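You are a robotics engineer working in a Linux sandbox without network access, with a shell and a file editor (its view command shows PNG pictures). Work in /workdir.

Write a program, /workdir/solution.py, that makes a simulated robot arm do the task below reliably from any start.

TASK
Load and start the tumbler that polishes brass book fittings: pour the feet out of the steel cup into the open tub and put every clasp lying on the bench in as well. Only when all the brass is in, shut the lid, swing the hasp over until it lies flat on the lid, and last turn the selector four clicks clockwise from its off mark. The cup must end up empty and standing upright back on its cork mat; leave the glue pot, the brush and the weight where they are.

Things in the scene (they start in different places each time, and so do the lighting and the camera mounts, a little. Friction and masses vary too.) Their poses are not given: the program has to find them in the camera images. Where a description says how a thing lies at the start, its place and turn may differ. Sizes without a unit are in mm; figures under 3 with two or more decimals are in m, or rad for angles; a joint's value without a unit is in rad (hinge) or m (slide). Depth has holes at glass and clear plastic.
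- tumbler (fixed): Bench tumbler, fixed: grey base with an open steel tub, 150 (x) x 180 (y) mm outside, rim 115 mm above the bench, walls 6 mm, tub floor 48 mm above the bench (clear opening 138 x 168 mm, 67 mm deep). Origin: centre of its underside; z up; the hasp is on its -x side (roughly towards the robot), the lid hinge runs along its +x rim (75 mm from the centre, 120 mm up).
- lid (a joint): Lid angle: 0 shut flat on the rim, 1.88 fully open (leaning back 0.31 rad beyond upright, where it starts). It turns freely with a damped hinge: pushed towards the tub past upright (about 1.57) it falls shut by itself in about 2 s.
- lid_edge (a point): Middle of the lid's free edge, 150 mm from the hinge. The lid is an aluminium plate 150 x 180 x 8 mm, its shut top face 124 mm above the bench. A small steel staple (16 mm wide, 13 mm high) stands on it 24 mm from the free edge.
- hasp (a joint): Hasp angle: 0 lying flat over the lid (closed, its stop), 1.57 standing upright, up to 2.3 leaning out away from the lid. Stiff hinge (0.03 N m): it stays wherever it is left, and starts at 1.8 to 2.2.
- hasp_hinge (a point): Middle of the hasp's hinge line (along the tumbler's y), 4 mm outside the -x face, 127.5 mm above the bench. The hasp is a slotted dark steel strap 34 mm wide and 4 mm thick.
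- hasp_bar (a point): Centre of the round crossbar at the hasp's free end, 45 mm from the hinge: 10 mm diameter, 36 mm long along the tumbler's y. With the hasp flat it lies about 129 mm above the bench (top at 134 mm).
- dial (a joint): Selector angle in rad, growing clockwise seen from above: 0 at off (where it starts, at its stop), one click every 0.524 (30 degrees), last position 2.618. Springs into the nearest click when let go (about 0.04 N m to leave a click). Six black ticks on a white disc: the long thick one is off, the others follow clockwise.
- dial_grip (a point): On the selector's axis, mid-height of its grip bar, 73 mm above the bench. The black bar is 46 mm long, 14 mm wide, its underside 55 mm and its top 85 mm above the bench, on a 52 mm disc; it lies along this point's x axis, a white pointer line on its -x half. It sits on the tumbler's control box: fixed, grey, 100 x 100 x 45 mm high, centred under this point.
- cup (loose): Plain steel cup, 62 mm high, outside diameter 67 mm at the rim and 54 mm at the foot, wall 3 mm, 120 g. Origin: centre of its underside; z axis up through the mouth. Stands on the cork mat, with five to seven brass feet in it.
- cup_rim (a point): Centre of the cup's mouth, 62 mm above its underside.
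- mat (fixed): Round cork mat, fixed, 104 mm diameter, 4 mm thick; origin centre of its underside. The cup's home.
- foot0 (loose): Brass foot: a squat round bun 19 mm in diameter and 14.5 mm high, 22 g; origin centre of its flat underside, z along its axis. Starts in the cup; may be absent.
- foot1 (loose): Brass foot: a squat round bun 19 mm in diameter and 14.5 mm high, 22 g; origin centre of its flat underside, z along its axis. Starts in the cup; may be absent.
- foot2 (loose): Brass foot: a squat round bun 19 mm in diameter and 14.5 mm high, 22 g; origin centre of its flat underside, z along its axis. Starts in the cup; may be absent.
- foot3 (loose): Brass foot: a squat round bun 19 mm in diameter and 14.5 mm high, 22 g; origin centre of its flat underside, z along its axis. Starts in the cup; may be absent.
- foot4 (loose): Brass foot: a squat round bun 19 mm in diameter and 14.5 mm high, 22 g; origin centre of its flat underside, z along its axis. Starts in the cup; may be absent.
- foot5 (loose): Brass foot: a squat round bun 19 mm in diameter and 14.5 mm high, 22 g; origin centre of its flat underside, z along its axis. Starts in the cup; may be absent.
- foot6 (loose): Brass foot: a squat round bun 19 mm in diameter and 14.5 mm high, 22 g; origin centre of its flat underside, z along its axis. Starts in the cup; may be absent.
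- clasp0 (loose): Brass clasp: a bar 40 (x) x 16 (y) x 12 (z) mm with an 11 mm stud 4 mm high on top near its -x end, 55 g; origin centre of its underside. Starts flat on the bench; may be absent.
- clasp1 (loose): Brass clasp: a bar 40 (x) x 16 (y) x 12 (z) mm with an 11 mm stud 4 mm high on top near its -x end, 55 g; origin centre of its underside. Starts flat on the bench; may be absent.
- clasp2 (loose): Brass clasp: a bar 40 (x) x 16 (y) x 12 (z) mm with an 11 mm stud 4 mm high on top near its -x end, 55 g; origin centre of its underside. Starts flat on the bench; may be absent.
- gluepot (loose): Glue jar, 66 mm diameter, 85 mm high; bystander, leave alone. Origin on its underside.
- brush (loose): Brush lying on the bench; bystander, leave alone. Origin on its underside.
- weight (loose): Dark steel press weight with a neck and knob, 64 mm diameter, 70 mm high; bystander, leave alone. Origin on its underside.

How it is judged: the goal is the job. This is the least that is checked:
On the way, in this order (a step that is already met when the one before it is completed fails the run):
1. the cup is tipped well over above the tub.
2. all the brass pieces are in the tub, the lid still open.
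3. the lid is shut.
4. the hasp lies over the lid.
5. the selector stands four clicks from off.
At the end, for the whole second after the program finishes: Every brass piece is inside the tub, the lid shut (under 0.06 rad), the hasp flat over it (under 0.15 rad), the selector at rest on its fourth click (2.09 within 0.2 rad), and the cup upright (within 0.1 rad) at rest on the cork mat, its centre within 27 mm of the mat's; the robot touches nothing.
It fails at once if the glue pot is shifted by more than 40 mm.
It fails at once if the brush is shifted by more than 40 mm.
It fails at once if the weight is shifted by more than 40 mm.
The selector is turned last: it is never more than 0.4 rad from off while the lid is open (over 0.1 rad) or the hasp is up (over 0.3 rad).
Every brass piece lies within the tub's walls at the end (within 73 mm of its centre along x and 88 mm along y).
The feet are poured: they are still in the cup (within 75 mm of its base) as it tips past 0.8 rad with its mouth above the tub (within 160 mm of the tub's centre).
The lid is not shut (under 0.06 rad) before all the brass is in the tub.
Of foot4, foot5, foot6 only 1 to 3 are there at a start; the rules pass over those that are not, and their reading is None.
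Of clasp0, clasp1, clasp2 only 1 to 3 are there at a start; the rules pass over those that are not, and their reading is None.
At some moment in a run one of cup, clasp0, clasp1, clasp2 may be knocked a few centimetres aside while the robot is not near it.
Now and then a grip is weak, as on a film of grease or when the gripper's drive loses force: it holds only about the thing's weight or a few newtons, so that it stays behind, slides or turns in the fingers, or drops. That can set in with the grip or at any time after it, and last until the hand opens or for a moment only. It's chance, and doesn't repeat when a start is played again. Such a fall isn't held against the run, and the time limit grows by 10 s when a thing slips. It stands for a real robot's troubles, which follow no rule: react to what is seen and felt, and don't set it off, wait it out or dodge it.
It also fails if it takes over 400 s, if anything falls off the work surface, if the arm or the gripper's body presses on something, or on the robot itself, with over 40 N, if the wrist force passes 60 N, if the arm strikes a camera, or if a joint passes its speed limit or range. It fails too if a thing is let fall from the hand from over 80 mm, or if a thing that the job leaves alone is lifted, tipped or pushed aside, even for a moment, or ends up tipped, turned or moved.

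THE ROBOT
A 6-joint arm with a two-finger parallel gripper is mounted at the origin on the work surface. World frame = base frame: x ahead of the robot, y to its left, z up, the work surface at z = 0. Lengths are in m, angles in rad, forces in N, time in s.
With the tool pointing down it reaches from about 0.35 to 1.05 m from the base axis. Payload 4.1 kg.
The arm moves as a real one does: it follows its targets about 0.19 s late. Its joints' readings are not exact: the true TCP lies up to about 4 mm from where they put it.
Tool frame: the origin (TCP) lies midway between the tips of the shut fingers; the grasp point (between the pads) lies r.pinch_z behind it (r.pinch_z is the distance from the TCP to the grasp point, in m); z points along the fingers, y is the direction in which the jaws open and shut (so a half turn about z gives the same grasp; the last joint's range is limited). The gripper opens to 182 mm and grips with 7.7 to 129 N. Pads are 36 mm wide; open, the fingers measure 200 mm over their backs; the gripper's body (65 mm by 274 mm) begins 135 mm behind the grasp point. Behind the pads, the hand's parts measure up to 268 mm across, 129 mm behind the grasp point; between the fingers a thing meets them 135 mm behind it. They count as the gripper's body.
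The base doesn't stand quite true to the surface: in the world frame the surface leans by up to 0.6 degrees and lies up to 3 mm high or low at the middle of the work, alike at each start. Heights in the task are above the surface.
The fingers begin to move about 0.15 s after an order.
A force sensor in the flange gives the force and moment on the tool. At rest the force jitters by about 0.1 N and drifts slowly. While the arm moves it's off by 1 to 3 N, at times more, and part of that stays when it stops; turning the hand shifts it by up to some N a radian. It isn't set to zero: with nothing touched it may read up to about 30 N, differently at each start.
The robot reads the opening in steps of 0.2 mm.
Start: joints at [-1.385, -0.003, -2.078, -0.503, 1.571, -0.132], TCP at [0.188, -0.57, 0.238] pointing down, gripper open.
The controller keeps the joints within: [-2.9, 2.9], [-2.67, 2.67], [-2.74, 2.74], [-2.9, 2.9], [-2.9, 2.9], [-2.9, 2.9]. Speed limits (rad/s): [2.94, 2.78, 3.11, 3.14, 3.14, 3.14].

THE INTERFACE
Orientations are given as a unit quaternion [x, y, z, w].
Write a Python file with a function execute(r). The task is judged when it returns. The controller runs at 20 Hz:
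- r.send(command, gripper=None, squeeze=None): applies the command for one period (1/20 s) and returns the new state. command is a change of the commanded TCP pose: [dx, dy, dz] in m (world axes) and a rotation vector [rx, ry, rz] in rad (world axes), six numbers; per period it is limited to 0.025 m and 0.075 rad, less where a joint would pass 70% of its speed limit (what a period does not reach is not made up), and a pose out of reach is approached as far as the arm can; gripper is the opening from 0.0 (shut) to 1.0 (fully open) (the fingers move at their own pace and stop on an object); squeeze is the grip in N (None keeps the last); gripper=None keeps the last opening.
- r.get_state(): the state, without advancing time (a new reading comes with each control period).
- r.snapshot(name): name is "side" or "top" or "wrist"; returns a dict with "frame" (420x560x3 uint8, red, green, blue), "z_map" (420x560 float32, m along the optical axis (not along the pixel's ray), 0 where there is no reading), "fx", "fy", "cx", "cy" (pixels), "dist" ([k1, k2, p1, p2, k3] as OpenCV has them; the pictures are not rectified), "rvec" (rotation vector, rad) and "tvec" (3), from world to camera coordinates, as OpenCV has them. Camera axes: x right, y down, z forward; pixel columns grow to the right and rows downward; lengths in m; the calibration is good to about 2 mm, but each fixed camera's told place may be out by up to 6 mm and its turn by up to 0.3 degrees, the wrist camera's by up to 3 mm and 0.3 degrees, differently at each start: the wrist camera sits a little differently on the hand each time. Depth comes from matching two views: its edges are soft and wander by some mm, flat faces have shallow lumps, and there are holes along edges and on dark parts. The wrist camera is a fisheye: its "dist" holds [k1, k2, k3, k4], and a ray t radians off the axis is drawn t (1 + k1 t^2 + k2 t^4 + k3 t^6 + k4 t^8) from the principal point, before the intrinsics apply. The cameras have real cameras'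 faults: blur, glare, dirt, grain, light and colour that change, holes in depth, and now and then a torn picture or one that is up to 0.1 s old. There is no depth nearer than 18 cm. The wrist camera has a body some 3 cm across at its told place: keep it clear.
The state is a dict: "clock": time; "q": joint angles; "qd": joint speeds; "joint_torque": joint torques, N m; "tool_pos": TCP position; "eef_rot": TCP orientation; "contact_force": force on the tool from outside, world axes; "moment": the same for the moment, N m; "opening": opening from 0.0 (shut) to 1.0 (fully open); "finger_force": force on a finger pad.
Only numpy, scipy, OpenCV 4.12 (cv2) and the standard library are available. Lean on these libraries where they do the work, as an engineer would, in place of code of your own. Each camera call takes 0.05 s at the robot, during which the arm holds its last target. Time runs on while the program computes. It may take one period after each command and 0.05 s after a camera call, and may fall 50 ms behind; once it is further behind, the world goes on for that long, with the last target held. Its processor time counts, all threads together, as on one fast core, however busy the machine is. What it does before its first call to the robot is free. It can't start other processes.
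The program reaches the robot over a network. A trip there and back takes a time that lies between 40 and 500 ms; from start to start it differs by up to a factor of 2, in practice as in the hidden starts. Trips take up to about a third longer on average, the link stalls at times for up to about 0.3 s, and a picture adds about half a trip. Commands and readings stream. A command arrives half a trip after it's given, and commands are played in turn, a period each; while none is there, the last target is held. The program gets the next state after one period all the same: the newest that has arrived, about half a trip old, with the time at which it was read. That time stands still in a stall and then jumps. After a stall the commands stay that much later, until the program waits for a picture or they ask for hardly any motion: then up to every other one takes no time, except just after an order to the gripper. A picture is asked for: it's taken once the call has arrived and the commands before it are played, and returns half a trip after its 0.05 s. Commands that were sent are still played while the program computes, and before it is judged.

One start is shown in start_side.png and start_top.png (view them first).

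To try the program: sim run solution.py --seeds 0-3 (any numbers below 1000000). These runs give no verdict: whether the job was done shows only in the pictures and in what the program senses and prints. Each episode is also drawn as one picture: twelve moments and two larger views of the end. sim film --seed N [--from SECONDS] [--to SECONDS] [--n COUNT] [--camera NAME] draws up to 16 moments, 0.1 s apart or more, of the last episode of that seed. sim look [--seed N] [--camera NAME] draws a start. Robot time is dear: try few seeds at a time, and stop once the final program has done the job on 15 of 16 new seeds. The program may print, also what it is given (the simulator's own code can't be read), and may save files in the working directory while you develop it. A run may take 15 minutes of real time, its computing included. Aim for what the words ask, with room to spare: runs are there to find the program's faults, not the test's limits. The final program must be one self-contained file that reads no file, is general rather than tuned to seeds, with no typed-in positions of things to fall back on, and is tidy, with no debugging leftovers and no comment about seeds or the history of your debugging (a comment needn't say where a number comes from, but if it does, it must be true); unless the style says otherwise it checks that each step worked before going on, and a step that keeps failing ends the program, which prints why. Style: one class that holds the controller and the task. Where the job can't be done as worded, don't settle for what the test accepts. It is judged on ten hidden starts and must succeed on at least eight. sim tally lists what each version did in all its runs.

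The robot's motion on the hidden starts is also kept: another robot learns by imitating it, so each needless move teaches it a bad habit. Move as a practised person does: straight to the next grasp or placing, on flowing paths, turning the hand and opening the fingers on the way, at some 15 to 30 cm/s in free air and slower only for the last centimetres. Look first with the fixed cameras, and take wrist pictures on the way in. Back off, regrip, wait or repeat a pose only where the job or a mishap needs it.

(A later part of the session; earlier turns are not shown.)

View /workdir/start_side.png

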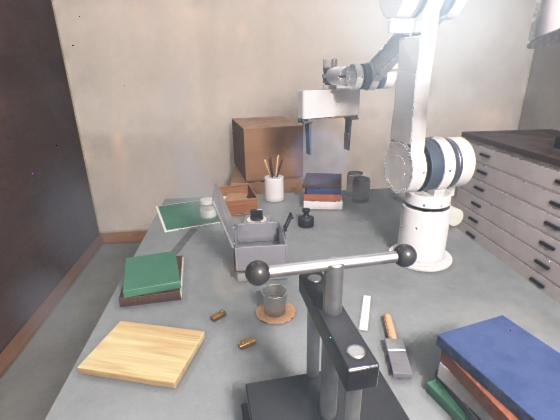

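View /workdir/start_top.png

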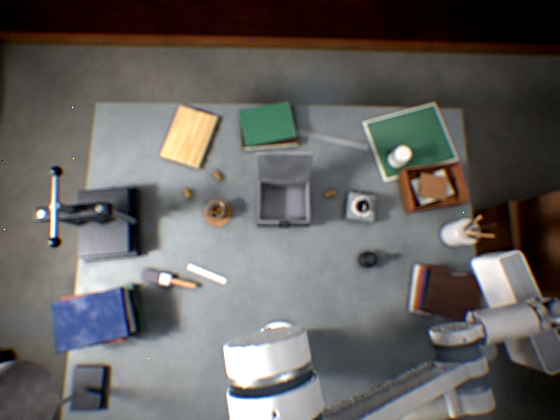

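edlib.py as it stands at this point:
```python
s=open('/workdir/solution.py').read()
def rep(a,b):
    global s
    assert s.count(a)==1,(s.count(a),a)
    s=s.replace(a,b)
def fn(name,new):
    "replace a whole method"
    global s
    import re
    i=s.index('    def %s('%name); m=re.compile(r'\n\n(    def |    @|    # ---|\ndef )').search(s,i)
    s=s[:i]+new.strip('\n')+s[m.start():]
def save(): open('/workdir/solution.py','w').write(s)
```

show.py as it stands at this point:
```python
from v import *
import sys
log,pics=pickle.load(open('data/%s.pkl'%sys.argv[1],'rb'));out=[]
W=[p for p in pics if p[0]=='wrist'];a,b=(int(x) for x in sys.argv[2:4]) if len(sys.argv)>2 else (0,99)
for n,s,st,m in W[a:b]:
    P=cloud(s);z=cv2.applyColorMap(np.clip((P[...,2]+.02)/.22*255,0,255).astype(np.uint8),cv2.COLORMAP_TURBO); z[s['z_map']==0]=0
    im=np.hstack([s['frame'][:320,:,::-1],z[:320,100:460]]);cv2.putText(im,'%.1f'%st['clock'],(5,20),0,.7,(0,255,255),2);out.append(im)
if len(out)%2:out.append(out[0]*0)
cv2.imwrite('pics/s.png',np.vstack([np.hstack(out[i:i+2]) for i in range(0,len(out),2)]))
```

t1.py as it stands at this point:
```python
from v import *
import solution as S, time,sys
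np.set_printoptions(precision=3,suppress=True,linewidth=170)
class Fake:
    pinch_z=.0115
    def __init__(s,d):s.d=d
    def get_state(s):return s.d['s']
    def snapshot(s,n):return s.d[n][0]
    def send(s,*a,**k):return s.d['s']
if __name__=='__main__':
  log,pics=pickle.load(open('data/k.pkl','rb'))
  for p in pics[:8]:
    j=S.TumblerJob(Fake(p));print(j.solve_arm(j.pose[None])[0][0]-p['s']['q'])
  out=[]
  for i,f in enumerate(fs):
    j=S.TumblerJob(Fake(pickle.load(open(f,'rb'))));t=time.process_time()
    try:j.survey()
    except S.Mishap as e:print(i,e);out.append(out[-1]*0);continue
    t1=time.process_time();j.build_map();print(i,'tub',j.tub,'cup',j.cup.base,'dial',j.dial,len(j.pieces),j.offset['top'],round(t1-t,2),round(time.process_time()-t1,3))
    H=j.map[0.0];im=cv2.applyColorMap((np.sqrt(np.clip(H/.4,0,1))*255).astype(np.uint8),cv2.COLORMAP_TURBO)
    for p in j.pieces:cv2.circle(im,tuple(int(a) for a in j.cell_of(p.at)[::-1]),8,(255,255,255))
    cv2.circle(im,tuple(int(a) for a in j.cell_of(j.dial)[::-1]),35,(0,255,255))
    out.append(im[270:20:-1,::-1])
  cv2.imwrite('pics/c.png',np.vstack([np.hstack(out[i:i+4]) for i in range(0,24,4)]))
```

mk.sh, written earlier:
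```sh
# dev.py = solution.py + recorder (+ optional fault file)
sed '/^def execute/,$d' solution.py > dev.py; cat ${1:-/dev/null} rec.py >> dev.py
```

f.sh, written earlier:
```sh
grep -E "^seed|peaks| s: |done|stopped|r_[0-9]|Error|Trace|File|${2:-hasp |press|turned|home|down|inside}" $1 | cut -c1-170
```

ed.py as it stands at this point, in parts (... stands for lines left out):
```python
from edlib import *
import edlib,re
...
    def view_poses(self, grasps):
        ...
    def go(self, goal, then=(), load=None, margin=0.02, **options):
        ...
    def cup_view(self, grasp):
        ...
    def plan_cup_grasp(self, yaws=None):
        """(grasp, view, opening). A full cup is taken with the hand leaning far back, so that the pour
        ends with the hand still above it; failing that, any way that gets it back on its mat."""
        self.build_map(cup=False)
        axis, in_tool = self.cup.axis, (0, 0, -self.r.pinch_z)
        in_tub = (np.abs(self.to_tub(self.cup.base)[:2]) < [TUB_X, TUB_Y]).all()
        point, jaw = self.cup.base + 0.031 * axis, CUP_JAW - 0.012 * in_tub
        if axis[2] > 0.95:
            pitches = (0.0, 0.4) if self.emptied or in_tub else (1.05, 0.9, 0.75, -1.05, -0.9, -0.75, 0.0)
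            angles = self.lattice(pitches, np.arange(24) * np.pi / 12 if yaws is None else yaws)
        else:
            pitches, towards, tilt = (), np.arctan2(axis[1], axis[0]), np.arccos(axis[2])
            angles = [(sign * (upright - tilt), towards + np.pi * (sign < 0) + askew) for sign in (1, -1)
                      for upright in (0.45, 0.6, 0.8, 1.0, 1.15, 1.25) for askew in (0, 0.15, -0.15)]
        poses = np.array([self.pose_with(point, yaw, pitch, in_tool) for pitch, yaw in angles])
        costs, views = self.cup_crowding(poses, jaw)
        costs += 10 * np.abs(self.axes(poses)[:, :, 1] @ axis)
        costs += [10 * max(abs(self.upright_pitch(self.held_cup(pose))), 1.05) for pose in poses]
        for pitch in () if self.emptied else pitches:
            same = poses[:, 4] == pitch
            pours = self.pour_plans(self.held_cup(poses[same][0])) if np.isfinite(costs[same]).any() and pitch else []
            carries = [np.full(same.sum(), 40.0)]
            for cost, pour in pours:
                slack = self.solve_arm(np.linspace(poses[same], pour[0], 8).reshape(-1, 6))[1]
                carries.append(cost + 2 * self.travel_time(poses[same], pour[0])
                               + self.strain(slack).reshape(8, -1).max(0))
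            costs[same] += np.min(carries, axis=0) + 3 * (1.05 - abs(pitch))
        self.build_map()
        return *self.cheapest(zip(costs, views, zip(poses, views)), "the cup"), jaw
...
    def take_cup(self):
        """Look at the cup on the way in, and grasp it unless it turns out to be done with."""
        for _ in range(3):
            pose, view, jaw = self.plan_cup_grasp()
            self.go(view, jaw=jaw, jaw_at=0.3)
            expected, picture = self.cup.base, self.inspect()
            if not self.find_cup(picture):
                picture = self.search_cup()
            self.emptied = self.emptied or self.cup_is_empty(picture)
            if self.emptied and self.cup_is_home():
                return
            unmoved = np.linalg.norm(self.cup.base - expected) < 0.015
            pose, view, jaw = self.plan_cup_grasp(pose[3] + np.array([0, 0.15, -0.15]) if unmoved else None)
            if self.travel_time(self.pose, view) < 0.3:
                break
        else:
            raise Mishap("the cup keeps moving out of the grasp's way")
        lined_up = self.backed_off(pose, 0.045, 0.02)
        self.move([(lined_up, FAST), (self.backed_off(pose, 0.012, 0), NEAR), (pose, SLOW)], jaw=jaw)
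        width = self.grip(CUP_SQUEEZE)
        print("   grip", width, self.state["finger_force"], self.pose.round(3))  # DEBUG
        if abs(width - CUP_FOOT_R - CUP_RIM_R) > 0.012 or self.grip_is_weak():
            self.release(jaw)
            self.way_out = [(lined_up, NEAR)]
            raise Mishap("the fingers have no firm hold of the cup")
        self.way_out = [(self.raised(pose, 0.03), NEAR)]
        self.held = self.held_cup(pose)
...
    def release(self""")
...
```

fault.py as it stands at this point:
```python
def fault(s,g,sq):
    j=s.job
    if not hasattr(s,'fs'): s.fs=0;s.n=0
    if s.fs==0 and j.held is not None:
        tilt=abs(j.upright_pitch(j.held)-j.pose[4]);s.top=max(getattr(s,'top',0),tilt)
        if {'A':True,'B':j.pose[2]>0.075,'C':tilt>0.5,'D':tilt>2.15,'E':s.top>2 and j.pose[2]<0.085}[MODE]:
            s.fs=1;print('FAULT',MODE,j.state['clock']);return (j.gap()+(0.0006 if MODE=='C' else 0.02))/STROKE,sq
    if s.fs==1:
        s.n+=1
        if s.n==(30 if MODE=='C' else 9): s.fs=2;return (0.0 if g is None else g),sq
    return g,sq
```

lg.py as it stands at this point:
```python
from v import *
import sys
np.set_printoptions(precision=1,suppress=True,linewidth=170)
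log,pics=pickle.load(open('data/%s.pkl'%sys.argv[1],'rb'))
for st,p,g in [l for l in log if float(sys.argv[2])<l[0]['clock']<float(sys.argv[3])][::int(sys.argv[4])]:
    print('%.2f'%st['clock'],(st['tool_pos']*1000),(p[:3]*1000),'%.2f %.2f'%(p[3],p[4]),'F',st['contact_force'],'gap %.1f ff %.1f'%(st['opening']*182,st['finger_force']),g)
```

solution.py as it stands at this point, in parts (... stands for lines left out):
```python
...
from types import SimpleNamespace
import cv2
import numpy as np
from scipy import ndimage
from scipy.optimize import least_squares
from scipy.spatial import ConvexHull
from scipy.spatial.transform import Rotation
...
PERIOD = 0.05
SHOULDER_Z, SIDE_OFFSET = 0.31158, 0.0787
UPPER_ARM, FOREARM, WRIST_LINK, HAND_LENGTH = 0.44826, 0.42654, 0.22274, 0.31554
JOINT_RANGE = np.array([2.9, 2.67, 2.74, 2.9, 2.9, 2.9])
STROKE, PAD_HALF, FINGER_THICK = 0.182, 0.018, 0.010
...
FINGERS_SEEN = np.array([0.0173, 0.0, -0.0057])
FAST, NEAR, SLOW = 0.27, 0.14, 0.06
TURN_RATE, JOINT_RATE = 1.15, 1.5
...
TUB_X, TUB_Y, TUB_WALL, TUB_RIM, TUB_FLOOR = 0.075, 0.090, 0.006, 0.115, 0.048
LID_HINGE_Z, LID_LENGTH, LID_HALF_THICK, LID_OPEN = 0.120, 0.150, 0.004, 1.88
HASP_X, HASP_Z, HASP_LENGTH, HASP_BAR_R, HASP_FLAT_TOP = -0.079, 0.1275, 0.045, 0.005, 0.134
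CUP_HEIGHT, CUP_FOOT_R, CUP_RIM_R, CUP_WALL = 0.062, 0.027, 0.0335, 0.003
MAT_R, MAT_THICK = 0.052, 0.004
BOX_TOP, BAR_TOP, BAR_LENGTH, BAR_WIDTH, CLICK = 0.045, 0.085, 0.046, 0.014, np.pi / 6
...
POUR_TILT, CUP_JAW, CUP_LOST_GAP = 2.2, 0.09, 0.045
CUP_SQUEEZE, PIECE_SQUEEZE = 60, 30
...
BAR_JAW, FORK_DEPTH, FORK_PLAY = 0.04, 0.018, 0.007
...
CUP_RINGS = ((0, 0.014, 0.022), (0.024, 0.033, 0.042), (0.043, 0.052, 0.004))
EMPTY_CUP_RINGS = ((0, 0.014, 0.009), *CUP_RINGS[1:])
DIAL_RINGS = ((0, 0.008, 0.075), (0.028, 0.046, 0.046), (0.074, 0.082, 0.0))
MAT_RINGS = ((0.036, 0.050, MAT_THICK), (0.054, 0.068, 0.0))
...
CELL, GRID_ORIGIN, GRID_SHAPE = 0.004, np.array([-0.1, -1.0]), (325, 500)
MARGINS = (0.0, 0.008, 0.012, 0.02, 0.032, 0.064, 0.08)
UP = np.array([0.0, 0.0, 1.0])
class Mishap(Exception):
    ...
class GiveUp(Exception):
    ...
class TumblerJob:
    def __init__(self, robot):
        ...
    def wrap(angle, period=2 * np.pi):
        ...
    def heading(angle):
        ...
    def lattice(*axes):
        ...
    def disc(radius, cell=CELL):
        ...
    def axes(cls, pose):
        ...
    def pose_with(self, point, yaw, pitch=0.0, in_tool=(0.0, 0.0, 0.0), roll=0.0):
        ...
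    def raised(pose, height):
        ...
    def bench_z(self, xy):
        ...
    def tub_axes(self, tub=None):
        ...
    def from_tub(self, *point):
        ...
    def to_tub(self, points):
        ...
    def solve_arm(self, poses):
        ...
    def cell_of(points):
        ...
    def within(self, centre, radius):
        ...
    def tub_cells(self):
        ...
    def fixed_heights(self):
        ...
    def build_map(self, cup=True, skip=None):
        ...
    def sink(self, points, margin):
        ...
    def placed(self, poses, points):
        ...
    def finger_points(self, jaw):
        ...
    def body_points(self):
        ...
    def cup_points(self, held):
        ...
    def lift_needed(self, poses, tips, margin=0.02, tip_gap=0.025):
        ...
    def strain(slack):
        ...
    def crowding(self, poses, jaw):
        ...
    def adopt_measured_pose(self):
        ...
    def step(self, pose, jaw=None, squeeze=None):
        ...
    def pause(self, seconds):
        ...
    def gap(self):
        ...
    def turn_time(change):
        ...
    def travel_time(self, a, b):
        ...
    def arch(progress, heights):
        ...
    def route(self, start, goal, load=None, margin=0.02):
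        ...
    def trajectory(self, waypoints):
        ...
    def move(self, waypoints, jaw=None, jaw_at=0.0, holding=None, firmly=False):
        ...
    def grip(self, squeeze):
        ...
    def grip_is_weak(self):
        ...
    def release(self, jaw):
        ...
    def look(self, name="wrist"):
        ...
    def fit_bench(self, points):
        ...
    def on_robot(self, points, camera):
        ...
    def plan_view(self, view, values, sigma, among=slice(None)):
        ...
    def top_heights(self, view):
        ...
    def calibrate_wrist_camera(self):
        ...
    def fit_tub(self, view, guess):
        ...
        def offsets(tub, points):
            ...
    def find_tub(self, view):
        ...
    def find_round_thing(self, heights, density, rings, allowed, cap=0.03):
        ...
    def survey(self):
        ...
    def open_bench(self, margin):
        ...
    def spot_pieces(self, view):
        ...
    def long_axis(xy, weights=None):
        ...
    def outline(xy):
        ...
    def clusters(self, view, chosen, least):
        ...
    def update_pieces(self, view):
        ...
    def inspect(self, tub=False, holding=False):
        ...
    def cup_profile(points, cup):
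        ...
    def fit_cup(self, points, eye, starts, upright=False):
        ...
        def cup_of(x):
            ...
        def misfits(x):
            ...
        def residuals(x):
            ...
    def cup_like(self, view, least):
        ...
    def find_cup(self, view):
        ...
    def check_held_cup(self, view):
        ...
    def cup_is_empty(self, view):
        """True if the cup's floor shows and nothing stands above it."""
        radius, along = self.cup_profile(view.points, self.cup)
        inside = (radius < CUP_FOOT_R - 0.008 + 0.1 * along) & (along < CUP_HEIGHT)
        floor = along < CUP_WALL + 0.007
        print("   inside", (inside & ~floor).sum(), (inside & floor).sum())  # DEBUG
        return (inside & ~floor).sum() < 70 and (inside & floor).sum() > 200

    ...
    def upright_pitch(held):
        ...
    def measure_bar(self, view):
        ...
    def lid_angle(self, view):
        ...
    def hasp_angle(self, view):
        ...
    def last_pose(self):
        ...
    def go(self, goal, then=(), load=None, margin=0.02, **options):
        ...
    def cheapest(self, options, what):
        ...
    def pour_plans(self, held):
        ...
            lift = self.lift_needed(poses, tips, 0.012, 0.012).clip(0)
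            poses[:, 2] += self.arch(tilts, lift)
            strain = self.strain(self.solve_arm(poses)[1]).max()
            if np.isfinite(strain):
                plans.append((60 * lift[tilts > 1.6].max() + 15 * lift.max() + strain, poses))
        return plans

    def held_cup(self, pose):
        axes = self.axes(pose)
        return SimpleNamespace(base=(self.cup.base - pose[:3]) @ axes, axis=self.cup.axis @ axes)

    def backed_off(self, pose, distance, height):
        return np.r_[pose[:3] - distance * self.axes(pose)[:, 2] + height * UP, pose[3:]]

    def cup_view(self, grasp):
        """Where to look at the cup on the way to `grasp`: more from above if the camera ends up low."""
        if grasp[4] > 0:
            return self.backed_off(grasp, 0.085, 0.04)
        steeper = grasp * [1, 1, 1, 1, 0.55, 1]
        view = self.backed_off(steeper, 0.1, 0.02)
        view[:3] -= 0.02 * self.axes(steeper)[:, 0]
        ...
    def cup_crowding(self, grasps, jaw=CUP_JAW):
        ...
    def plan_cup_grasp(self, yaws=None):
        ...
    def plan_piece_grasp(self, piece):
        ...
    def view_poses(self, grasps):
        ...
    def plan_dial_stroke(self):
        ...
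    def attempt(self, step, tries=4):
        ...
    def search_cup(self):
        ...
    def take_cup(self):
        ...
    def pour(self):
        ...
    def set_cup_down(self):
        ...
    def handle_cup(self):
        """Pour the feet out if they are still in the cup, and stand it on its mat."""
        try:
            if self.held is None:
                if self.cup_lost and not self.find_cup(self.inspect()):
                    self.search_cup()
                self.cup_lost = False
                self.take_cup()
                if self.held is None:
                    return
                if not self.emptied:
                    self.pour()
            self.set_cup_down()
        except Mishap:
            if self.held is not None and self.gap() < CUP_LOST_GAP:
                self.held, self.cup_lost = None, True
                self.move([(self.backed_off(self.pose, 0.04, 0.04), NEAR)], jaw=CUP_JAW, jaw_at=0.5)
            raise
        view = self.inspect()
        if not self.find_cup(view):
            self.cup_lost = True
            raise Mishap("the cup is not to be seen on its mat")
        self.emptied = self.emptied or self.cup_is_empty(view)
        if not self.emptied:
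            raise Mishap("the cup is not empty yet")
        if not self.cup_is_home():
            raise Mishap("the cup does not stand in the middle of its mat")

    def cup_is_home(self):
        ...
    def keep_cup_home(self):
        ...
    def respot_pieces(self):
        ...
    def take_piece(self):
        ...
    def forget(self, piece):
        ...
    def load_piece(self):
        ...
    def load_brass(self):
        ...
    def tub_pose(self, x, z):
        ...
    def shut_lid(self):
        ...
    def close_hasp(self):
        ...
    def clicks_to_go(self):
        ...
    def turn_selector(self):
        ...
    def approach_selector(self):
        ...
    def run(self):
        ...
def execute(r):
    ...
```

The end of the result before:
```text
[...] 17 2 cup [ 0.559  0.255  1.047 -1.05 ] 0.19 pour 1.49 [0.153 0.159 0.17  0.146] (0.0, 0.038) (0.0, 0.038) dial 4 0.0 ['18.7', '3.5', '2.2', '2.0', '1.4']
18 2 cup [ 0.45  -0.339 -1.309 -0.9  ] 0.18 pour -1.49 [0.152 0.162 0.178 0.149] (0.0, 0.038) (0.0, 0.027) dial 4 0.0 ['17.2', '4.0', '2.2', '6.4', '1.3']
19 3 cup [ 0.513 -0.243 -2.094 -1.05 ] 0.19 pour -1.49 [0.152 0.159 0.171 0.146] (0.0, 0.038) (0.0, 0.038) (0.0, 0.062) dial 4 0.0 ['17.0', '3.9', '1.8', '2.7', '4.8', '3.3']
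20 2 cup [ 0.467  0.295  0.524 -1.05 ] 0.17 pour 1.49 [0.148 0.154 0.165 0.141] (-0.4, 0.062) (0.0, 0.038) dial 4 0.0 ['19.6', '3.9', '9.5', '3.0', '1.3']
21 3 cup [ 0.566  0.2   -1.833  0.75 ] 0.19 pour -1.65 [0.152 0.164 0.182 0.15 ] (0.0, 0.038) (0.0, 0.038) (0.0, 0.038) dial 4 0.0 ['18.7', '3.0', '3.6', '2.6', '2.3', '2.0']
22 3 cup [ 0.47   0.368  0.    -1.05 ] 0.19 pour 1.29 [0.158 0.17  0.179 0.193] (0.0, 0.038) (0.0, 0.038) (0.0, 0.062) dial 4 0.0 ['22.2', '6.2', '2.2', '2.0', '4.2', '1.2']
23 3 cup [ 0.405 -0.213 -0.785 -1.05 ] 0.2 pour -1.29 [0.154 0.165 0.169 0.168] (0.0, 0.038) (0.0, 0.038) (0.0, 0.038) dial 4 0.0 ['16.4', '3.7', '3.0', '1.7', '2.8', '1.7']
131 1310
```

```bash
cd /workdir; cat > ed.py <<'E'
from edlib import *
rep("""            self.emptied = self.emptied or self.cup_is_empty(picture)
            if self.emptied and""","""            if self.cup_lost:
                self.emptied, self.cup_lost = self.emptied or self.cup_is_empty(picture), False
            if self.emptied and""")
rep("""                    self.search_cup()
                self.cup_lost = False
""","""                    self.search_cup()
""")
save()
E
python3 ed.py
sed -i "s/'E':s.top/'F':tilt>.3,'E':s.top/; s/            s.fs=1;print/            if MODE=='F': s.fs=2;print('FAULT F');return g,7.7\n            s.fs=1;print/; s/(0.0006 if MODE=='C' else 0.02)/0.02/; s/(30 if MODE=='C' else 9)/5/" fault.py
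for m in B C D F; do (echo "MODE='$m'"; cat fault.py) > fm.py; sh mk.sh fm.py; cp dev.py dev$m.py; done
(sim run devB.py --seeds 14 > oB.txt; sim run devC.py --seeds 9 > oC.txt; sim run devD.py --seeds 7 > oD.txt; sim run devF.py --seeds 2 > oF.txt); for m in B C D F; do sh f.sh o$m.txt "FAULT|cup \[|held|inside|plan the cup|grip"; done
```

```bash
cd /workdir; sed -n 1,760p solution.py | grep -n "def " | awk -F: 'NR>1{print $1-p, n}{p=$1;n=$2}' | sort -rn | head -8; grep -c "" solution.py; file solution.py
```

```text
seed 14: ran (71.19 s, 1.98 s of it while the program computed)
  peaks (forces smoothed over 0.04 s; joint_speed as a share of its limit): {'wrist_N': 8.14, 'joint_speed': 0.45}
       plan the cup 18.8
       cup [ 0.3239 -0.369   0.0058] [0. 0. 1.] 0.89 0.89 4411 prior [ 0.324  -0.376   0.0042] -0.0002
       plan the cup 17.2
       grip 0.06314049187527448 58.17335720319534 [ 0.314 -0.368  0.029 -0.15  -1.05   0.   ]
    FAULT B 6.6833
    7.3 s: handle_cup: the grip has gone weak
    8.6 s: handle_cup: the load slipped out of the fingers
       cup [ 0.4517 -0.2766  0.0391] [-0.897 -0.363 -0.252] 0.3 0.84 4554 prior [ 0.3239 -0.369   0.0038] 0.0008
       cup [ 0.4517 -0.2766  0.0391] [-0.897 -0.363 -0.252] 0.3 0.84 4554 prior [ 0.4517 -0.2766  0.0391] 0.0008
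       plan the cup 14.4
       cup [ 0.3927 -0.3087  0.0275] [0.843 0.53  0.093] 0.29 0.98 4696 prior [ 0.4517 -0.2766  0.0391] 0.0013
       inside 0 524
       plan the cup 11.5
       plan the cup 11.5
       cup [ 0.3937 -0.3068  0.0269] [0.843 0.53  0.09 ] 0.2 0.93 3811 prior [ 0.3927 -0.3087  0.0275] 0.0001
       plan the cup 10.5
       grip 0.06387184892402284 58.229013979330375 [ 0.415 -0.293  0.019 -2.58   0.48   0.   ]
       held [-0.0034  0.0028  0.006 ] 0.007867849460419407 -0.005 0.94 8249 gap 0.06387184892402284 58.46616052209356
       cup [ 0.326  -0.3696  0.0078] [0. 0. 1.] 0.74 0.74 3244 prior [ 0.328  -0.368   0.0059] 0.0003
       grip 0.0173 30.0 [ 0.463 -0.263  0.003 -0.406  0.     0.   ]
       grip 0.0144 30.0 [ 0.61  -0.204  0.004 -1.525  0.     0.   ]
       grip 0.0171 30.0 [ 0.491 -0.189  0.003 -1.434  0.     0.   ]
       grip 0.0158 30.0 [ 0.68  -0.237  0.004 -1.204  0.     0.   ]
    done at 69.7 s: feet poured, 4 more piece(s) loaded
    r_596_-18
seed 14 drawn, picture: /workdir/pics/film_55_14.png
seed 9: ran (17.58 s, 1.23 s of it while the program computed)
  peaks (forces smoothed over 0.04 s; joint_speed as a share of its limit): {'wrist_N': 6.6, 'joint_speed': 0.35}
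       plan the cup 19.4
       cup [ 0.506  -0.3727  0.0077] [0. 0. 1.] 0.77 0.77 4091 prior [ 0.512  -0.38   -0.0024] 0.0016
       plan the cup 18.2
       grip 0.06338427755819061 59.2254352018324 [ 0.504 -0.38   0.028 -1.833  0.75   0.   ]
       held [ 0.005   0.0002 -0.0017] 0.059101709841576255 -0.003 0.76 8379 gap 0.06338427755819061 59.396646642121596
    FAULT C 10.7583
    11.5 s: handle_cup: the grip has gone weak
    12.9 s: handle_cup: the load slipped out of the fingers
       cup [0.5148 0.0639 0.0923] [-0.33   0.887 -0.324] 0.2 0.83 2308 prior [ 0.506  -0.3727  0.0056] 0.0043
       cup [0.5148 0.0639 0.0923] [-0.33   0.887 -0.324] 0.2 0.83 2308 prior [0.5148 0.0639 0.0923] 0.0043
       plan the cup 23.8
       cup [0.5131 0.0699 0.09  ] [-0.342  0.881 -0.327] 0.22 0.88 4172 prior [0.5148 0.0639 0.0923] 0.0028
       inside 115 142
    15.9 s: handle_cup: there is no free way to the cup
    15.9 s: handle_cup: there is no free way to the cup
    15.9 s: handle_cup: there is no free way to the cup
    15.9 s: handle_cup: there is no free way to the cup
    15.9 s: handle_cup: there is no free way to the cup
    stopped: handle_cup failed 7 times, last because there is no free way to the cup
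    r_510_69
seed 9 drawn, picture: /workdir/pics/film_56_9.png
seed 7: ran (21.37 s, 1.32 s of it while the program computed)
  peaks (forces smoothed over 0.04 s; joint_speed as a share of its limit): {'wrist_N': 5.24, 'joint_speed': 0.4}
       plan the cup 20.0
       cup [0.5268 0.3533 0.011 ] [0. 0. 1.] 0.9 0.9 4562 prior [0.532  0.356  0.0057] 0.0047
       plan the cup 16.1
       grip 0.061677777777777776 59.50030888634501 [ 0.517  0.351  0.034  0.262 -1.05   0.   ]
       held [-0.0029 -0.0009 -0.0032] -0.0055441043550577 0.007 0.97 7896 gap 0.061677777777777776 59.67257240699837
    FAULT D 13.9917
    16.0 s: handle_cup: the cup is not in the hand
       cup [0.5497 0.0514 0.0517] [0. 0. 1.] 0.91 0.91 3025 prior [0.5268 0.3533 0.0087] 0.0029
    16.6 s: handle_cup: there is no free way to the cup
       cup [0.5498 0.0512 0.052 ] [0. 0. 1.] 0.95 0.95 2958 prior [0.5497 0.0514 0.0517] 0.0026
    17.2 s: handle_cup: there is no free way to the cup
       cup [0.5496 0.0514 0.0518] [0. 0. 1.] 0.97 0.97 3011 prior [0.5498 0.0512 0.052 ] 0.0031
    17.9 s: handle_cup: there is no free way to the cup
       cup [0.5498 0.0512 0.0518] [0. 0. 1.] 0.93 0.93 3002 prior [0.5496 0.0514 0.0518] 0.0028
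    18.5 s: handle_cup: there is no free way to the cup
       cup [0.5498 0.0514 0.052 ] [0. 0. 1.] 0.93 0.93 3021 prior [0.5498 0.0512 0.0518] 0.0028
    19.2 s: handle_cup: there is no free way to the cup
       cup [0.5497 0.0512 0.0521] [0. 0. 1.] 0.97 0.97 3001 prior [0.5498 0.0514 0.052 ] 0.0028
    19.9 s: handle_cup: there is no free way to the cup
    stopped: handle_cup failed 7 times, last because there is no free way to the cup
    r_544_3
seed 7 drawn, picture: /workdir/pics/film_57_7.png
seed 2: ran (59.7 s, 1.76 s of it while the program computed)
  peaks (forces smoothed over 0.04 s; joint_speed as a share of its limit): {'wrist_N': 8.13, 'joint_speed': 0.47}
       plan the cup 19.2
       cup [0.5107 0.3195 0.0097] [0. 0. 1.] 0.91 0.91 4288 prior [0.524  0.328  0.0066] 0.0037
       plan the cup 15.3
       grip 0.06143399209486167 59.54067899889196 [ 0.502  0.315  0.033  0.524 -1.05   0.   ]
       held [-0.0091  0.0013 -0.0034] -0.005146398293805365 -0.005 0.95 7745 gap 0.06143399209486167 59.61800021375893
    FAULT F
    11.6 s: handle_cup: the grip has gone weak
       held [-0.0019  0.0042  0.0011] -0.0006146171005141365 0.003 0.95 7950 gap 0.06240913482652614 7.7571861751175675
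       cup [0.5124 0.3195 0.0116] [0. 0. 1.] 0.57 0.57 3851 prior [0.512  0.32   0.0102] 0.0039
       inside 1225 171
    17.4 s: handle_cup: the cup is not empty yet
       plan the cup 15.8
       cup [0.5118 0.3198 0.0105] [0. 0. 1.] 0.86 0.86 4495 prior [0.5124 0.3195 0.0079] 0.0036
       plan the cup 15.3
       grip 0.06143399209486167 59.145693782723185 [ 0.503  0.315  0.033  0.524 -1.05   0.   ]
       held [-0.0054  0.0015 -0.0011] -0.006198414669514429 0.001 0.97 7713 gap 0.06143399209486167 59.69724363944863
       held [-0.0009 -0.0013  0.0005] 0.002956264124242214 -0.002 0.95 7818 gap 0.061190206411945544 59.57946576947961
       held [-0.0031  0.008  -0.0016] -0.004662615056404418 -0.0 0.86 8258 gap 0.061190206411945544 59.67797036101729
       cup [0.512  0.3186 0.0098] [0. 0. 1.] 0.88 0.88 2641 prior [0.512  0.32   0.0101] 0.0039
       inside 0 1103
       grip 0.0158 30.0 [ 0.62   0.365  0.007 -1.111  0.     0.   ]
    done at 58.2 s: feet poured, 1 more piece(s) loaded
    r_521_96
seed 2 drawn, picture: /workdir/pics/film_58_2.png
```

```text
42     def survey(self)
37     def look(self, name="wrist")
34     def solve_arm(self, poses)
31     def update_pieces(self, view)
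23     def find_tub(self, view)
21     def fit_tub(self, view, guess)
20     def spot_pieces(self, view)
20     def move(self, waypoints, jaw=None, jaw_at=0.0, holding=None, firmly=False)
1310
bash: file: command not found
```

```bash
cd /workdir; python3 show.py r_596_-18 2 8; cp pics/s.png pics/s1.png; python3 show.py r_510_69 3 5; cp pics/s.png pics/s2.png; python3 show.py r_544_3 3 5; python3 -c "
import cv2,numpy as np;cv2.imwrite('pics/s.png',np.vstack([cv2.imread('pics/%s.png'%n) for n in('s1','s2','s')]))"; grep -n "^    # ---\|^class\|^def" solution.py; grep -c "    def " solution.py
```

View /workdir/pics/s.png

```text
53:class Mishap(Exception):
57:class GiveUp(Exception):
61:class TumblerJob:
77:    # ------------------------------------------------------------------ geometry
160:    # ----------------------------------------------------------------- obstacles
259:    # -------------------------------------------------------------------- motion
373:    # ------------------------------------------------------------------- cameras
452:    # ---------------------------------------------------------------- perception
832:    # ------------------------------------------------------------------ planning
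982:    # ---------------------------------------------------------------------- task
1309:def execute(r):
102
```

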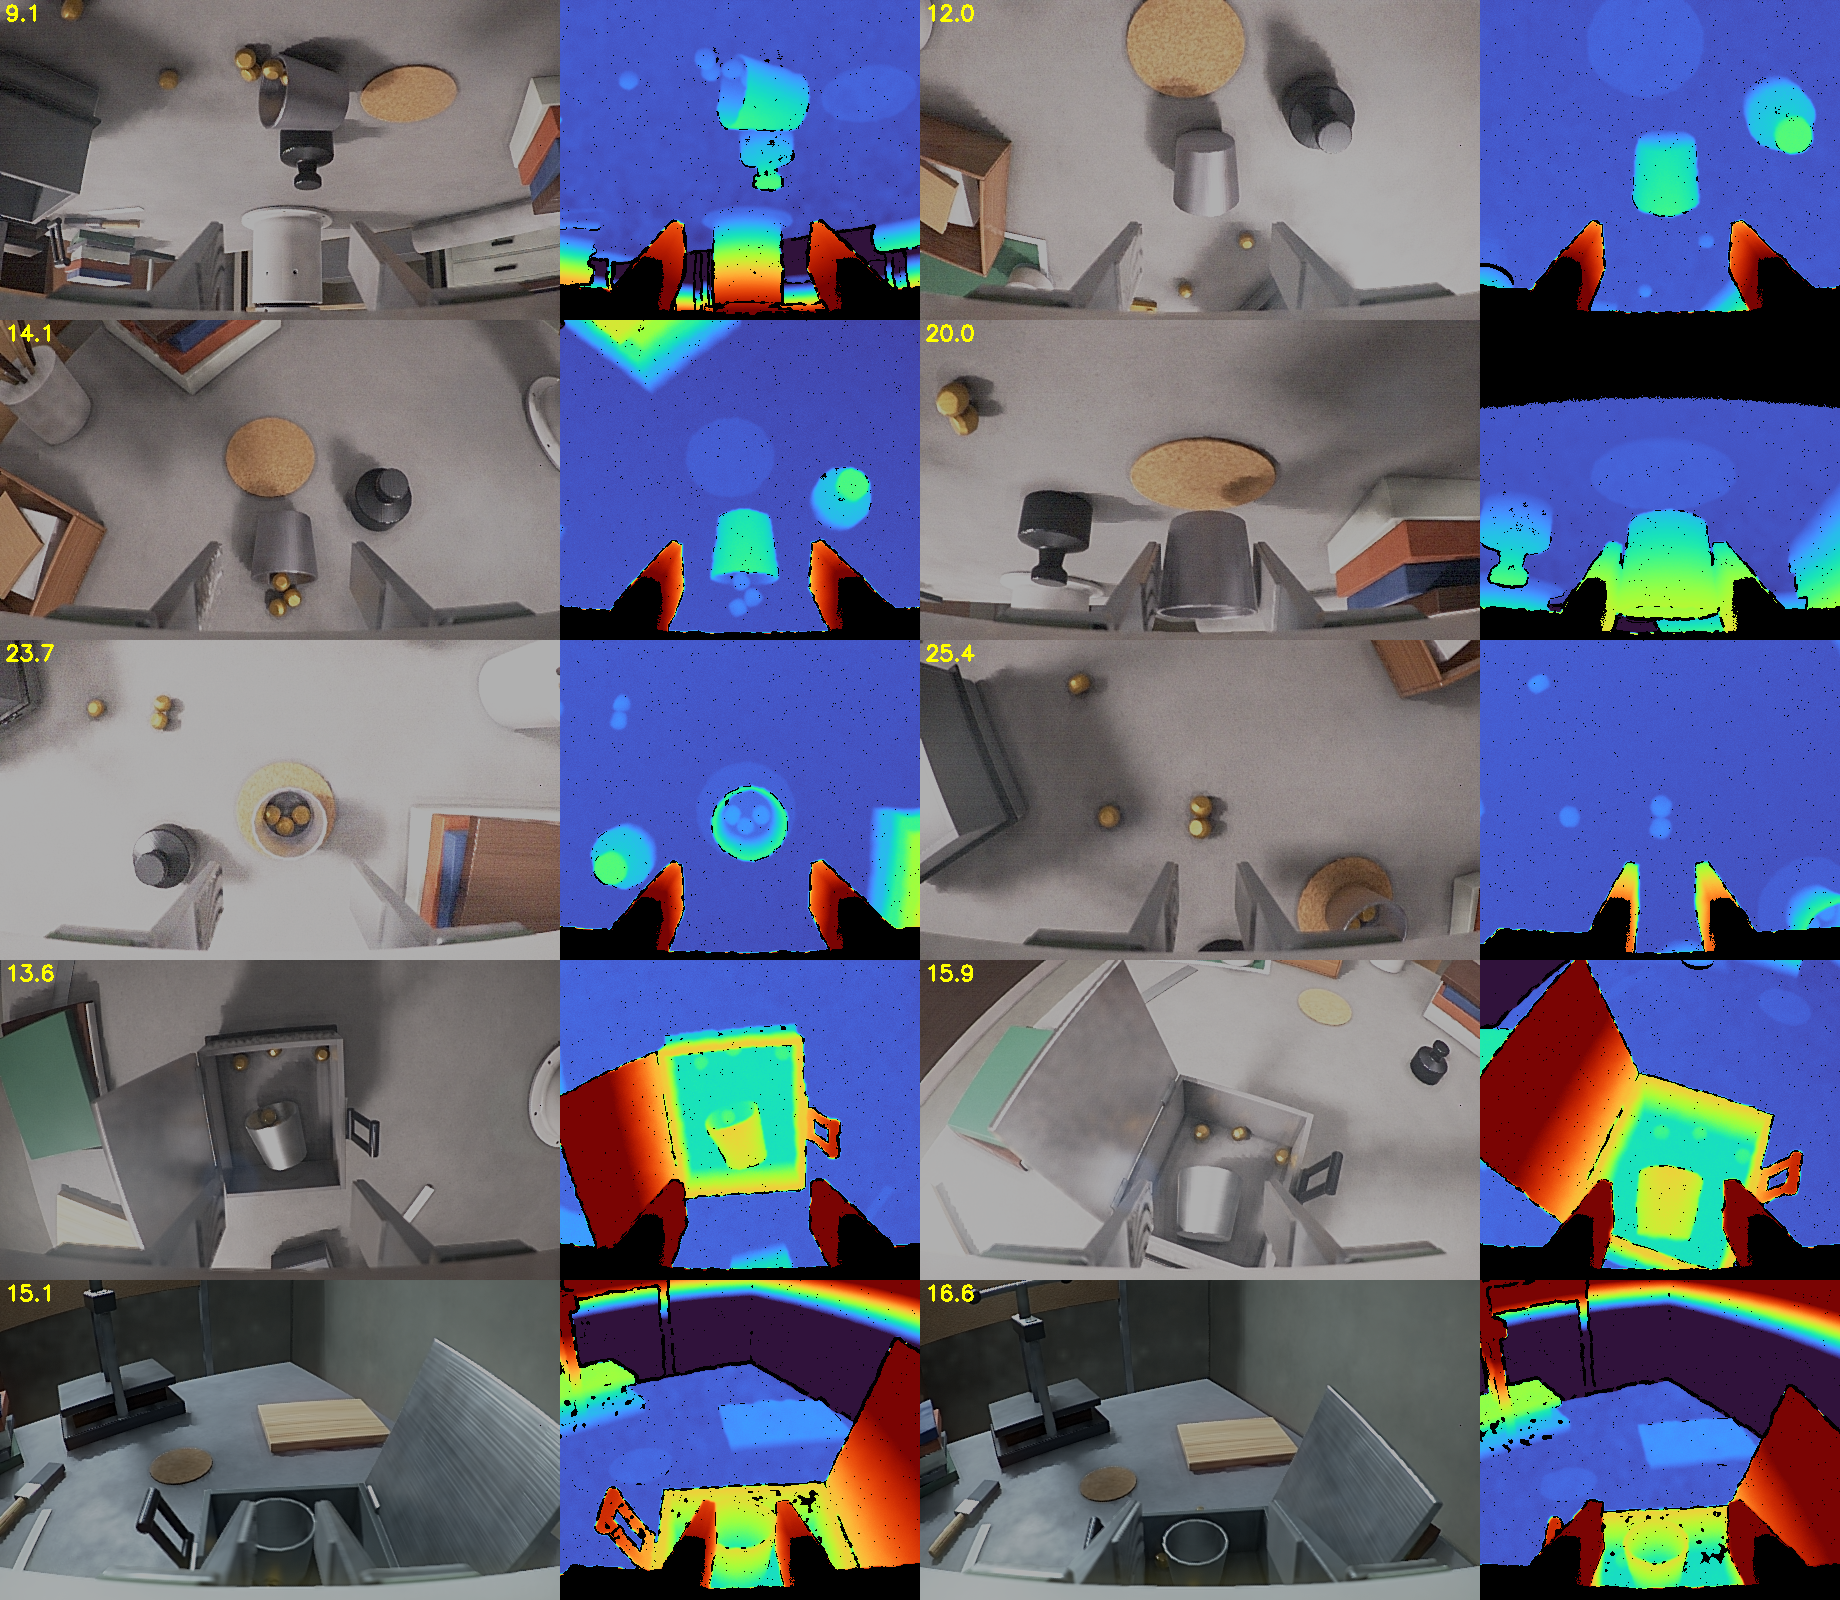

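```bash
cd /workdir; cat > ed.py <<'E'
from edlib import *
import edlib
rep('''"""True if the cup's floor shows and nothing stands above it."""
''','''"""True if the whole floor of the standing cup is in view, with nothing on it."""
        sight = view.eye - self.cup.base
        if self.cup.axis[2] < 0.95 or sight[2] < 3 * np.hypot(*sight[:2]):
            return False
''')
rep("(inside & floor).sum() > 200","(inside & floor).sum() > 400")
rep("        self.emptied = self.emptied or self.cup_is_empty(view)\n","        self.emptied = self.cup_is_empty(view) or not self.lid_open\n")
rep("""        point, jaw = self.cup.base + 0.031 * axis, CUP_JAW - 0.012 * in_tub
        if axis[2] > 0.95:
            pitches = (0.0, 0.4) if self.emptied or in_tub else (1.05, 0.9, 0.75, -1.05, -0.9, -0.75, 0.0)
            angles = self.lattice(pitches, np.arange(24) * np.pi / 12 if yaws is None else yaws)
        else:
            pitches, towards, tilt = (), np.arctan2(axis[1], axis[0]), np.arccos(axis[2])
            angles = [(sign * (upright - tilt), towards + np.pi * (sign < 0) + askew) for sign in (1, -1)
                      for upright in (0.45, 0.6, 0.8, 1.0, 1.15, 1.25) for askew in (0, 0.15, -0.15)]
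        poses = np.array([self.pose_with(point, yaw, pitch, in_tool) for pitch, yaw in angles])
        costs, views = self.cup_crowding(poses, jaw)
        costs += 10 * np.abs(self.axes(poses)[:, :, 1] @ axis)
""","""        point, jaw, rolls = self.cup.base + 0.031 * axis, CUP_JAW, [0.0]
        if in_tub:
            point, jaw, rolls = point + 0.012 * UP, 0.078, [0.0, 0.15, -0.15, 0.3, -0.3]
        if axis[2] > 0.95:
            pitches = (0.0, 0.4) if self.emptied or in_tub else (1.05, 0.9, 0.75, -1.05, -0.9, -0.75, 0.0)
            angles = self.lattice(pitches, np.arange(24) * np.pi / 12 if yaws is None else yaws)
        else:
            pitches, towards, tilt = (), np.arctan2(axis[1], axis[0]), np.arccos(axis[2])
            angles = [(sign * (upright - tilt), towards + np.pi * (sign < 0) + askew) for sign in (1, -1)
                      for upright in (0.45, 0.6, 0.8, 1.0, 1.15, 1.25) for askew in (0, 0.15, -0.15)]
        poses = np.array([self.pose_with(point, yaw, pitch, in_tool, roll) for pitch, yaw in angles for roll in rolls])
        costs, views = self.cup_crowding(poses, jaw)
        costs += 10 * np.abs(self.axes(poses)[:, :, 1] @ axis) + 5 * np.abs(poses[:, 5])
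""")
rep("for pitch in () if self.emptied else pitches:","for pitch in () if self.emptied or in_tub else pitches:")
fn('held_cup','''
    def held_cup(self, pose):
        """The cup in the tool frame once the pads have squared it up."""
        axes = self.axes(pose)
        middle = (self.cup.base + CUP_HEIGHT / 2 * self.cup.axis - pose[:3]) @ axes * [1, 0, 1]
        axis = self.cup.axis @ axes * [1, 0, 1]
        axis /= np.linalg.norm(axis)
        return SimpleNamespace(base=middle - CUP_HEIGHT / 2 * axis, axis=axis)
''')
rep("""            unmoved = np.linalg.norm(self.cup.base - expected) < 0.015
""","""            unmoved = np.linalg.norm(self.cup.base - expected) < 0.015 and pose[5] == 0
""")
rep("""        self.way_out = [(self.raised(pose, 0.03), NEAR)]
        self.held =""","""        self.way_out = [(self.backed_off(pose, 0.05, 0) if pose[5] else self.raised(pose, 0.03), NEAR)]
        self.held =""")
rep("""                if not self.emptied:
                    self.pour()""","""                if not self.emptied and self.pose[5] == 0:
                    self.pour()""")
save()
E
python3 ed.py
cat > t6.py <<'E'
from t1 import *
for nm in('r_510_69','r_544_3'):
    log,pics=pickle.load(open('data/%s.pkl'%nm,'rb'));n,s,st,m=pics[-1]
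    F=Fake({'s':pics[0][2],'top':[pics[0][1]],'side':[pics[1][1]],'wrist':[s]});j=S.TumblerJob(F);j.survey();j.pause=lambda t:0
    F.d['s']=j.state=st;j.pose=m['pose'];j.tub=m['tub'];j.mat_measured=True;j.find_cup(j.inspect());print(j.to_tub(j.cup.base+.031*j.cup.axis))
    try:print(j.plan_cup_grasp())
    except S.Mishap as e:print(e)
    ok=[];rng=np.random.default_rng(0);import io,contextlib
    for k in range(40):
        up=k%2;a=S.UP if up else j.heading(j.tub[3]+rng.choice([1,-1])*1.57+rng.normal()*.4)*.995+.1*S.UP
        mid=j.from_tub(rng.uniform(-25,25)/1e3,rng.uniform(-45,45)/1e3,.08);j.cup=S.SimpleNamespace(base=mid-.031*a,axis=a)
        try:
            with contextlib.redirect_stdout(io.StringIO()):j.plan_cup_grasp()
            ok.append(1)
        except S.Mishap:ok.append(0)
    print('lying',np.mean(ok[::2]),'upright',np.mean(ok[1::2]))
E
python3 t6.py
```

```text
   bar [0.436 0.386] 0.388 [0.036 0.015] 39
   cup [0.491 0.125 0.079] [ 0.366 -0.927  0.08 ] 0.24 0.98 4161 prior [ 0.512 -0.38  -0.002] 0.0041
   cup [0.491 0.125 0.079] [ 0.366 -0.927  0.08 ] 0.24 0.98 4161 prior [0.491 0.125 0.079] 0.0041
[-0.004  0.029  0.079]
   plan the cup 55.6
(array([ 0.504,  0.101,  0.082, -1.045, -0.241,  0.3  ]), array([ 0.474,  0.092,  0.2  , -1.045, -0.132,  0.3  ]), 0.078)
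lying 0.65 upright 0.85
   bar [ 0.39  -0.289] 0.038 [0.047 0.018] 62
   cup [0.548 0.052 0.052] [0. 0. 1.] 0.96 0.96 3001 prior [0.532 0.356 0.006] 0.0005
[-0.016  0.047  0.083]
   plan the cup 53.6
(array([ 0.55 ,  0.051,  0.083,  1.047,  0.   , -0.15 ]), array([ 0.527,  0.041,  0.202,  1.047,  0.   , -0.15 ]), 0.078)
lying 0.7 upright 0.85
```

```bash
cd /workdir; for m in B C D; do (echo "MODE='$m'"; cat fault.py) > fm.py; sh mk.sh fm.py; cp dev.py dev$m.py; done
(sim run devB.py --seeds 14 > oB.txt; sim run devC.py --seeds 9 > oC.txt; sim run devD.py --seeds 7 > oD.txt); for m in B C D; do sh f.sh o$m.txt "FAULT|cup \[|held|inside|plan the cup|grip"; done
```

```text
seed 14: ran (30.94 s, 1.5 s of it while the program computed)
  peaks (forces smoothed over 0.04 s; joint_speed as a share of its limit): {'wrist_N': 8.73, 'joint_speed': 0.48}
       plan the cup 18.8
       cup [ 0.3241 -0.3689  0.0064] [0. 0. 1.] 0.9 0.9 4497 prior [ 0.324  -0.372   0.0043] 0.0
       plan the cup 17.2
       grip 0.06314049187527448 58.10790141520556 [ 0.314 -0.367  0.029 -0.15  -1.05   0.   ]
    FAULT B 6.675
    7.3 s: handle_cup: the grip has gone weak
    8.6 s: handle_cup: the load slipped out of the fingers
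       cup [ 0.3942 -0.307   0.0271] [0.842 0.529 0.104] 0.3 0.88 4815 prior [ 0.3241 -0.3689  0.004 ] 0.0006
       cup [ 0.3942 -0.307   0.0271] [0.842 0.529 0.104] 0.3 0.88 4815 prior [ 0.3942 -0.307   0.0271] 0.0006
       plan the cup 11.7
       cup [ 0.3961 -0.3056  0.0275] [0.846 0.522 0.107] 0.2 0.84 3470 prior [ 0.3942 -0.307   0.0271] 0.0008
       plan the cup 10.5
       grip 0.06435942028985508 58.60938824771438 [ 0.416 -0.293  0.022  0.553 -0.664  0.   ]
       held [0.0088 0.0033 0.0059] 0.04884097979590185 0.005 0.76 8308 gap 0.06435942028985508 58.924594768323004
       held [-0.0021  0.0001  0.0039] -0.009656063138486659 0.012 0.95 7286 gap 0.06435942028985508 59.81310067058075
       held [-0.0052  0.0046  0.0012] 0.011225984511766596 -0.012 0.96 8206 gap 0.06435942028985508 59.69999707653187
       cup [ 0.3267 -0.3709  0.0058] [0. 0. 1.] 0.89 0.89 2585 prior [ 0.328  -0.368   0.0065] -0.0001
       inside 0 1082
    29.3 s: load_piece: there is no free way to a piece of brass
    29.3 s: load_piece: there is no free way to a piece of brass
    29.3 s: load_piece: there is no free way to a piece of brass
    29.3 s: load_piece: there is no free way to a piece of brass
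    29.3 s: load_piece: there is no free way to a piece of brass
    stopped: load_piece failed 5 times, last because there is no free way to a piece of brass
    r_595_-18
seed 14 drawn, picture: /workdir/pics/film_59_14.png
seed 9: ran (58.96 s, 3.33 s of it while the program computed)
  peaks (forces smoothed over 0.04 s; joint_speed as a share of its limit): {'wrist_N': 19.97, 'joint_speed': 0.48}
       plan the cup 19.4
       cup [ 0.506  -0.3721  0.0082] [0. 0. 1.] 0.76 0.76 4084 prior [ 0.512  -0.38   -0.0024] 0.0021
       plan the cup 18.3
       grip 0.06338427755819061 59.38917344296897 [ 0.504 -0.38   0.029 -1.833  0.75   0.   ]
       held [ 0.0044  0.0002 -0.0016] 0.06391521524062338 -0.003 0.77 8342 gap 0.06338427755819061 59.55327834597483
    FAULT C 10.7917
    11.5 s: handle_cup: the grip has gone weak
    13.0 s: handle_cup: the load slipped out of the fingers
       cup [0.5072 0.0636 0.0924] [-0.187  0.925 -0.33 ] 0.19 0.87 2353 prior [ 0.506  -0.3721  0.0061] 0.0048
       cup [0.5072 0.0636 0.0924] [-0.187  0.925 -0.33 ] 0.19 0.87 2353 prior [0.5072 0.0636 0.0924] 0.0048
       plan the cup 19.6
       cup [0.505  0.0682 0.0898] [-0.157  0.934 -0.322] 0.26 0.85 4065 prior [0.5072 0.0636 0.0924] 0.003
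       plan the cup 18.5
       grip 0.0592399209486166 58.804830939743624 [ 0.503  0.09   0.083 -1.405  0.749  0.15 ]
       held [-0.0017 -0.0036  0.0077] -0.02778956410450517 -0.058 0.85 7507 gap 0.058752349582784365 58.63296917172249
       cup [ 0.5291 -0.3995  0.0438] [-0.809  0.575 -0.122] 0.18 0.68 3613 prior [ 0.504  -0.372   0.0063] 0.0029
    26.6 s: handle_cup: the cup is not empty yet
       plan the cup 19.7
       cup [ 0.4683 -0.3993  0.0428] [ 0.827  0.554 -0.095] 0.18 0.69 3092 prior [ 0.5291 -0.3995  0.0438] 0.002
       plan the cup 11.8
       plan the cup 11.8
       cup [ 0.4816 -0.353   0.0432] [ 0.599 -0.794 -0.109] 0.23 0.64 4045 prior [ 0.4683 -0.3993  0.0428] 0.0022
       plan the cup 11.8
       plan the cup 11.8
       cup [ 0.5226 -0.3568  0.0436] [-0.711 -0.692 -0.123] 0.27 0.64 3977 prior [ 0.4816 -0.353   0.0432] 0.0026
       plan the cup 11.8
    34.1 s: handle_cup: the cup keeps moving out of the grasp's way
       plan the cup 11.8
       cup [ 0.4768 -0.3553  0.044 ] [ 0.699 -0.704 -0.124] 0.28 0.64 3985 prior [ 0.5226 -0.3568  0.0436] 0.0027
       plan the cup 11.9
       plan the cup 11.9
       cup [ 0.5216 -0.3555  0.0438] [-0.678 -0.723 -0.132] 0.26 0.63 3969 prior [ 0.4768 -0.3553  0.044 ] 0.0026
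       plan the cup 11.8
       plan the cup 11.8
       cup [ 0.4753 -0.3585  0.0441] [ 0.763 -0.634 -0.125] 0.28 0.64 4056 prior [ 0.5216 -0.3555  0.0438] 0.0027
       plan the cup 11.9
    41.8 s: handle_cup: the cup keeps moving out of the grasp's way
       plan the cup 11.9
       cup [ 0.5229 -0.3532  0.0427] [-0.671 -0.735 -0.095] 0.25 0.63 3976 prior [ 0.4753 -0.3585  0.0441] 0.0026
       plan the cup 11.9
       plan the cup 11.9
       cup [ 0.4676 -0.3808  0.0412] [ 0.997  0.071 -0.036] 0.27 0.61 4066 prior [ 0.5229 -0.3532  0.0427] 0.0026
       plan the cup 11.7
       plan the cup 11.7
       cup [ 0.5199 -0.4049  0.041 ] [-0.589  0.806 -0.062] 0.2 0.66 3537 prior [ 0.4676 -0.3808  0.0412] 0.0019
       plan the cup 16.0
    49.6 s: handle_cup: the cup keeps moving out of the grasp's way
       plan the cup 16.0
       cup [ 0.4775 -0.3511  0.0421] [ 0.629 -0.774 -0.079] 0.17 0.68 3123 prior [ 0.5199 -0.4049  0.041 ] 0.002
       plan the cup 11.3
       plan the cup 11.3
       cup [ 0.5231 -0.357   0.0439] [-0.722 -0.68  -0.124] 0.25 0.65 3975 prior [ 0.4775 -0.3511  0.0421] 0.0026
       plan the cup 11.8
       plan the cup 11.8
       cup [ 0.5214 -0.4088  0.0438] [-0.566  0.817 -0.113] 0.29 0.64 3983 prior [ 0.5231 -0.357   0.0439] 0.0028
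       plan the cup 18.0
    57.4 s: handle_cup: the cup keeps moving out of the grasp's way
    stopped: handle_cup failed 7 times, last because the cup keeps moving out of the grasp's way
    r_510_69
seed 9 drawn, picture: /workdir/pics/film_60_9.png
seed 7: ran (64.99 s, 1.86 s of it while the program computed)
  peaks (forces smoothed over 0.04 s; joint_speed as a share of its limit): {'wrist_N': 7.73, 'joint_speed': 0.48}
       plan the cup 20.0
       cup [0.5267 0.3534 0.0113] [0. 0. 1.] 0.91 0.91 4499 prior [0.532  0.356  0.0057] 0.0049
       plan the cup 16.1
       grip 0.061677777777777776 59.49621988533181 [ 0.517  0.351  0.034  0.262 -1.05   0.   ]
       held [-0.0029 -0.0013 -0.0031] -0.004192177105525552 0.01 0.98 7848 gap 0.061677777777777776 59.671462003025226
    FAULT D 13.8667
    15.9 s: handle_cup: the cup is not in the hand
       cup [0.5478 0.0528 0.0521] [0. 0. 1.] 0.95 0.95 2918 prior [0.5267 0.3534 0.0089] 0.0031
       plan the cup 53.6
       cup [0.5472 0.0546 0.0531] [0. 0. 1.] 0.89 0.89 1923 prior [0.5478 0.0528 0.0521] 0.0032
       inside 0 959
       plan the cup 52.6
       grip 0.0646032059727712 57.142070349641614 [ 0.549  0.054  0.085  1.309  0.    -0.15 ]
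       held [-0.0091 -0.0008 -0.0013] -0.022620881054369962 0.033 0.95 7478 gap 0.06338427755819061 29.460776588827265
       cup [0.527  0.3507 0.0106] [0. 0. 1.] 0.9 0.9 2609 prior [0.528  0.352  0.0109] 0.0047
       inside 0 1089
       grip 0.0158 30.0 [0.634 0.187 0.006 1.841 0.    0.   ]
    36.0 s: load_piece: the brass is not where it was seen
       grip 0.0158 30.0 [ 0.474 -0.203  0.003  0.932  0.     0.   ]
    done at 63.5 s: feet poured, 2 more piece(s) loaded
    r_544_5
seed 7 drawn, picture: /workdir/pics/film_61_7.png
```

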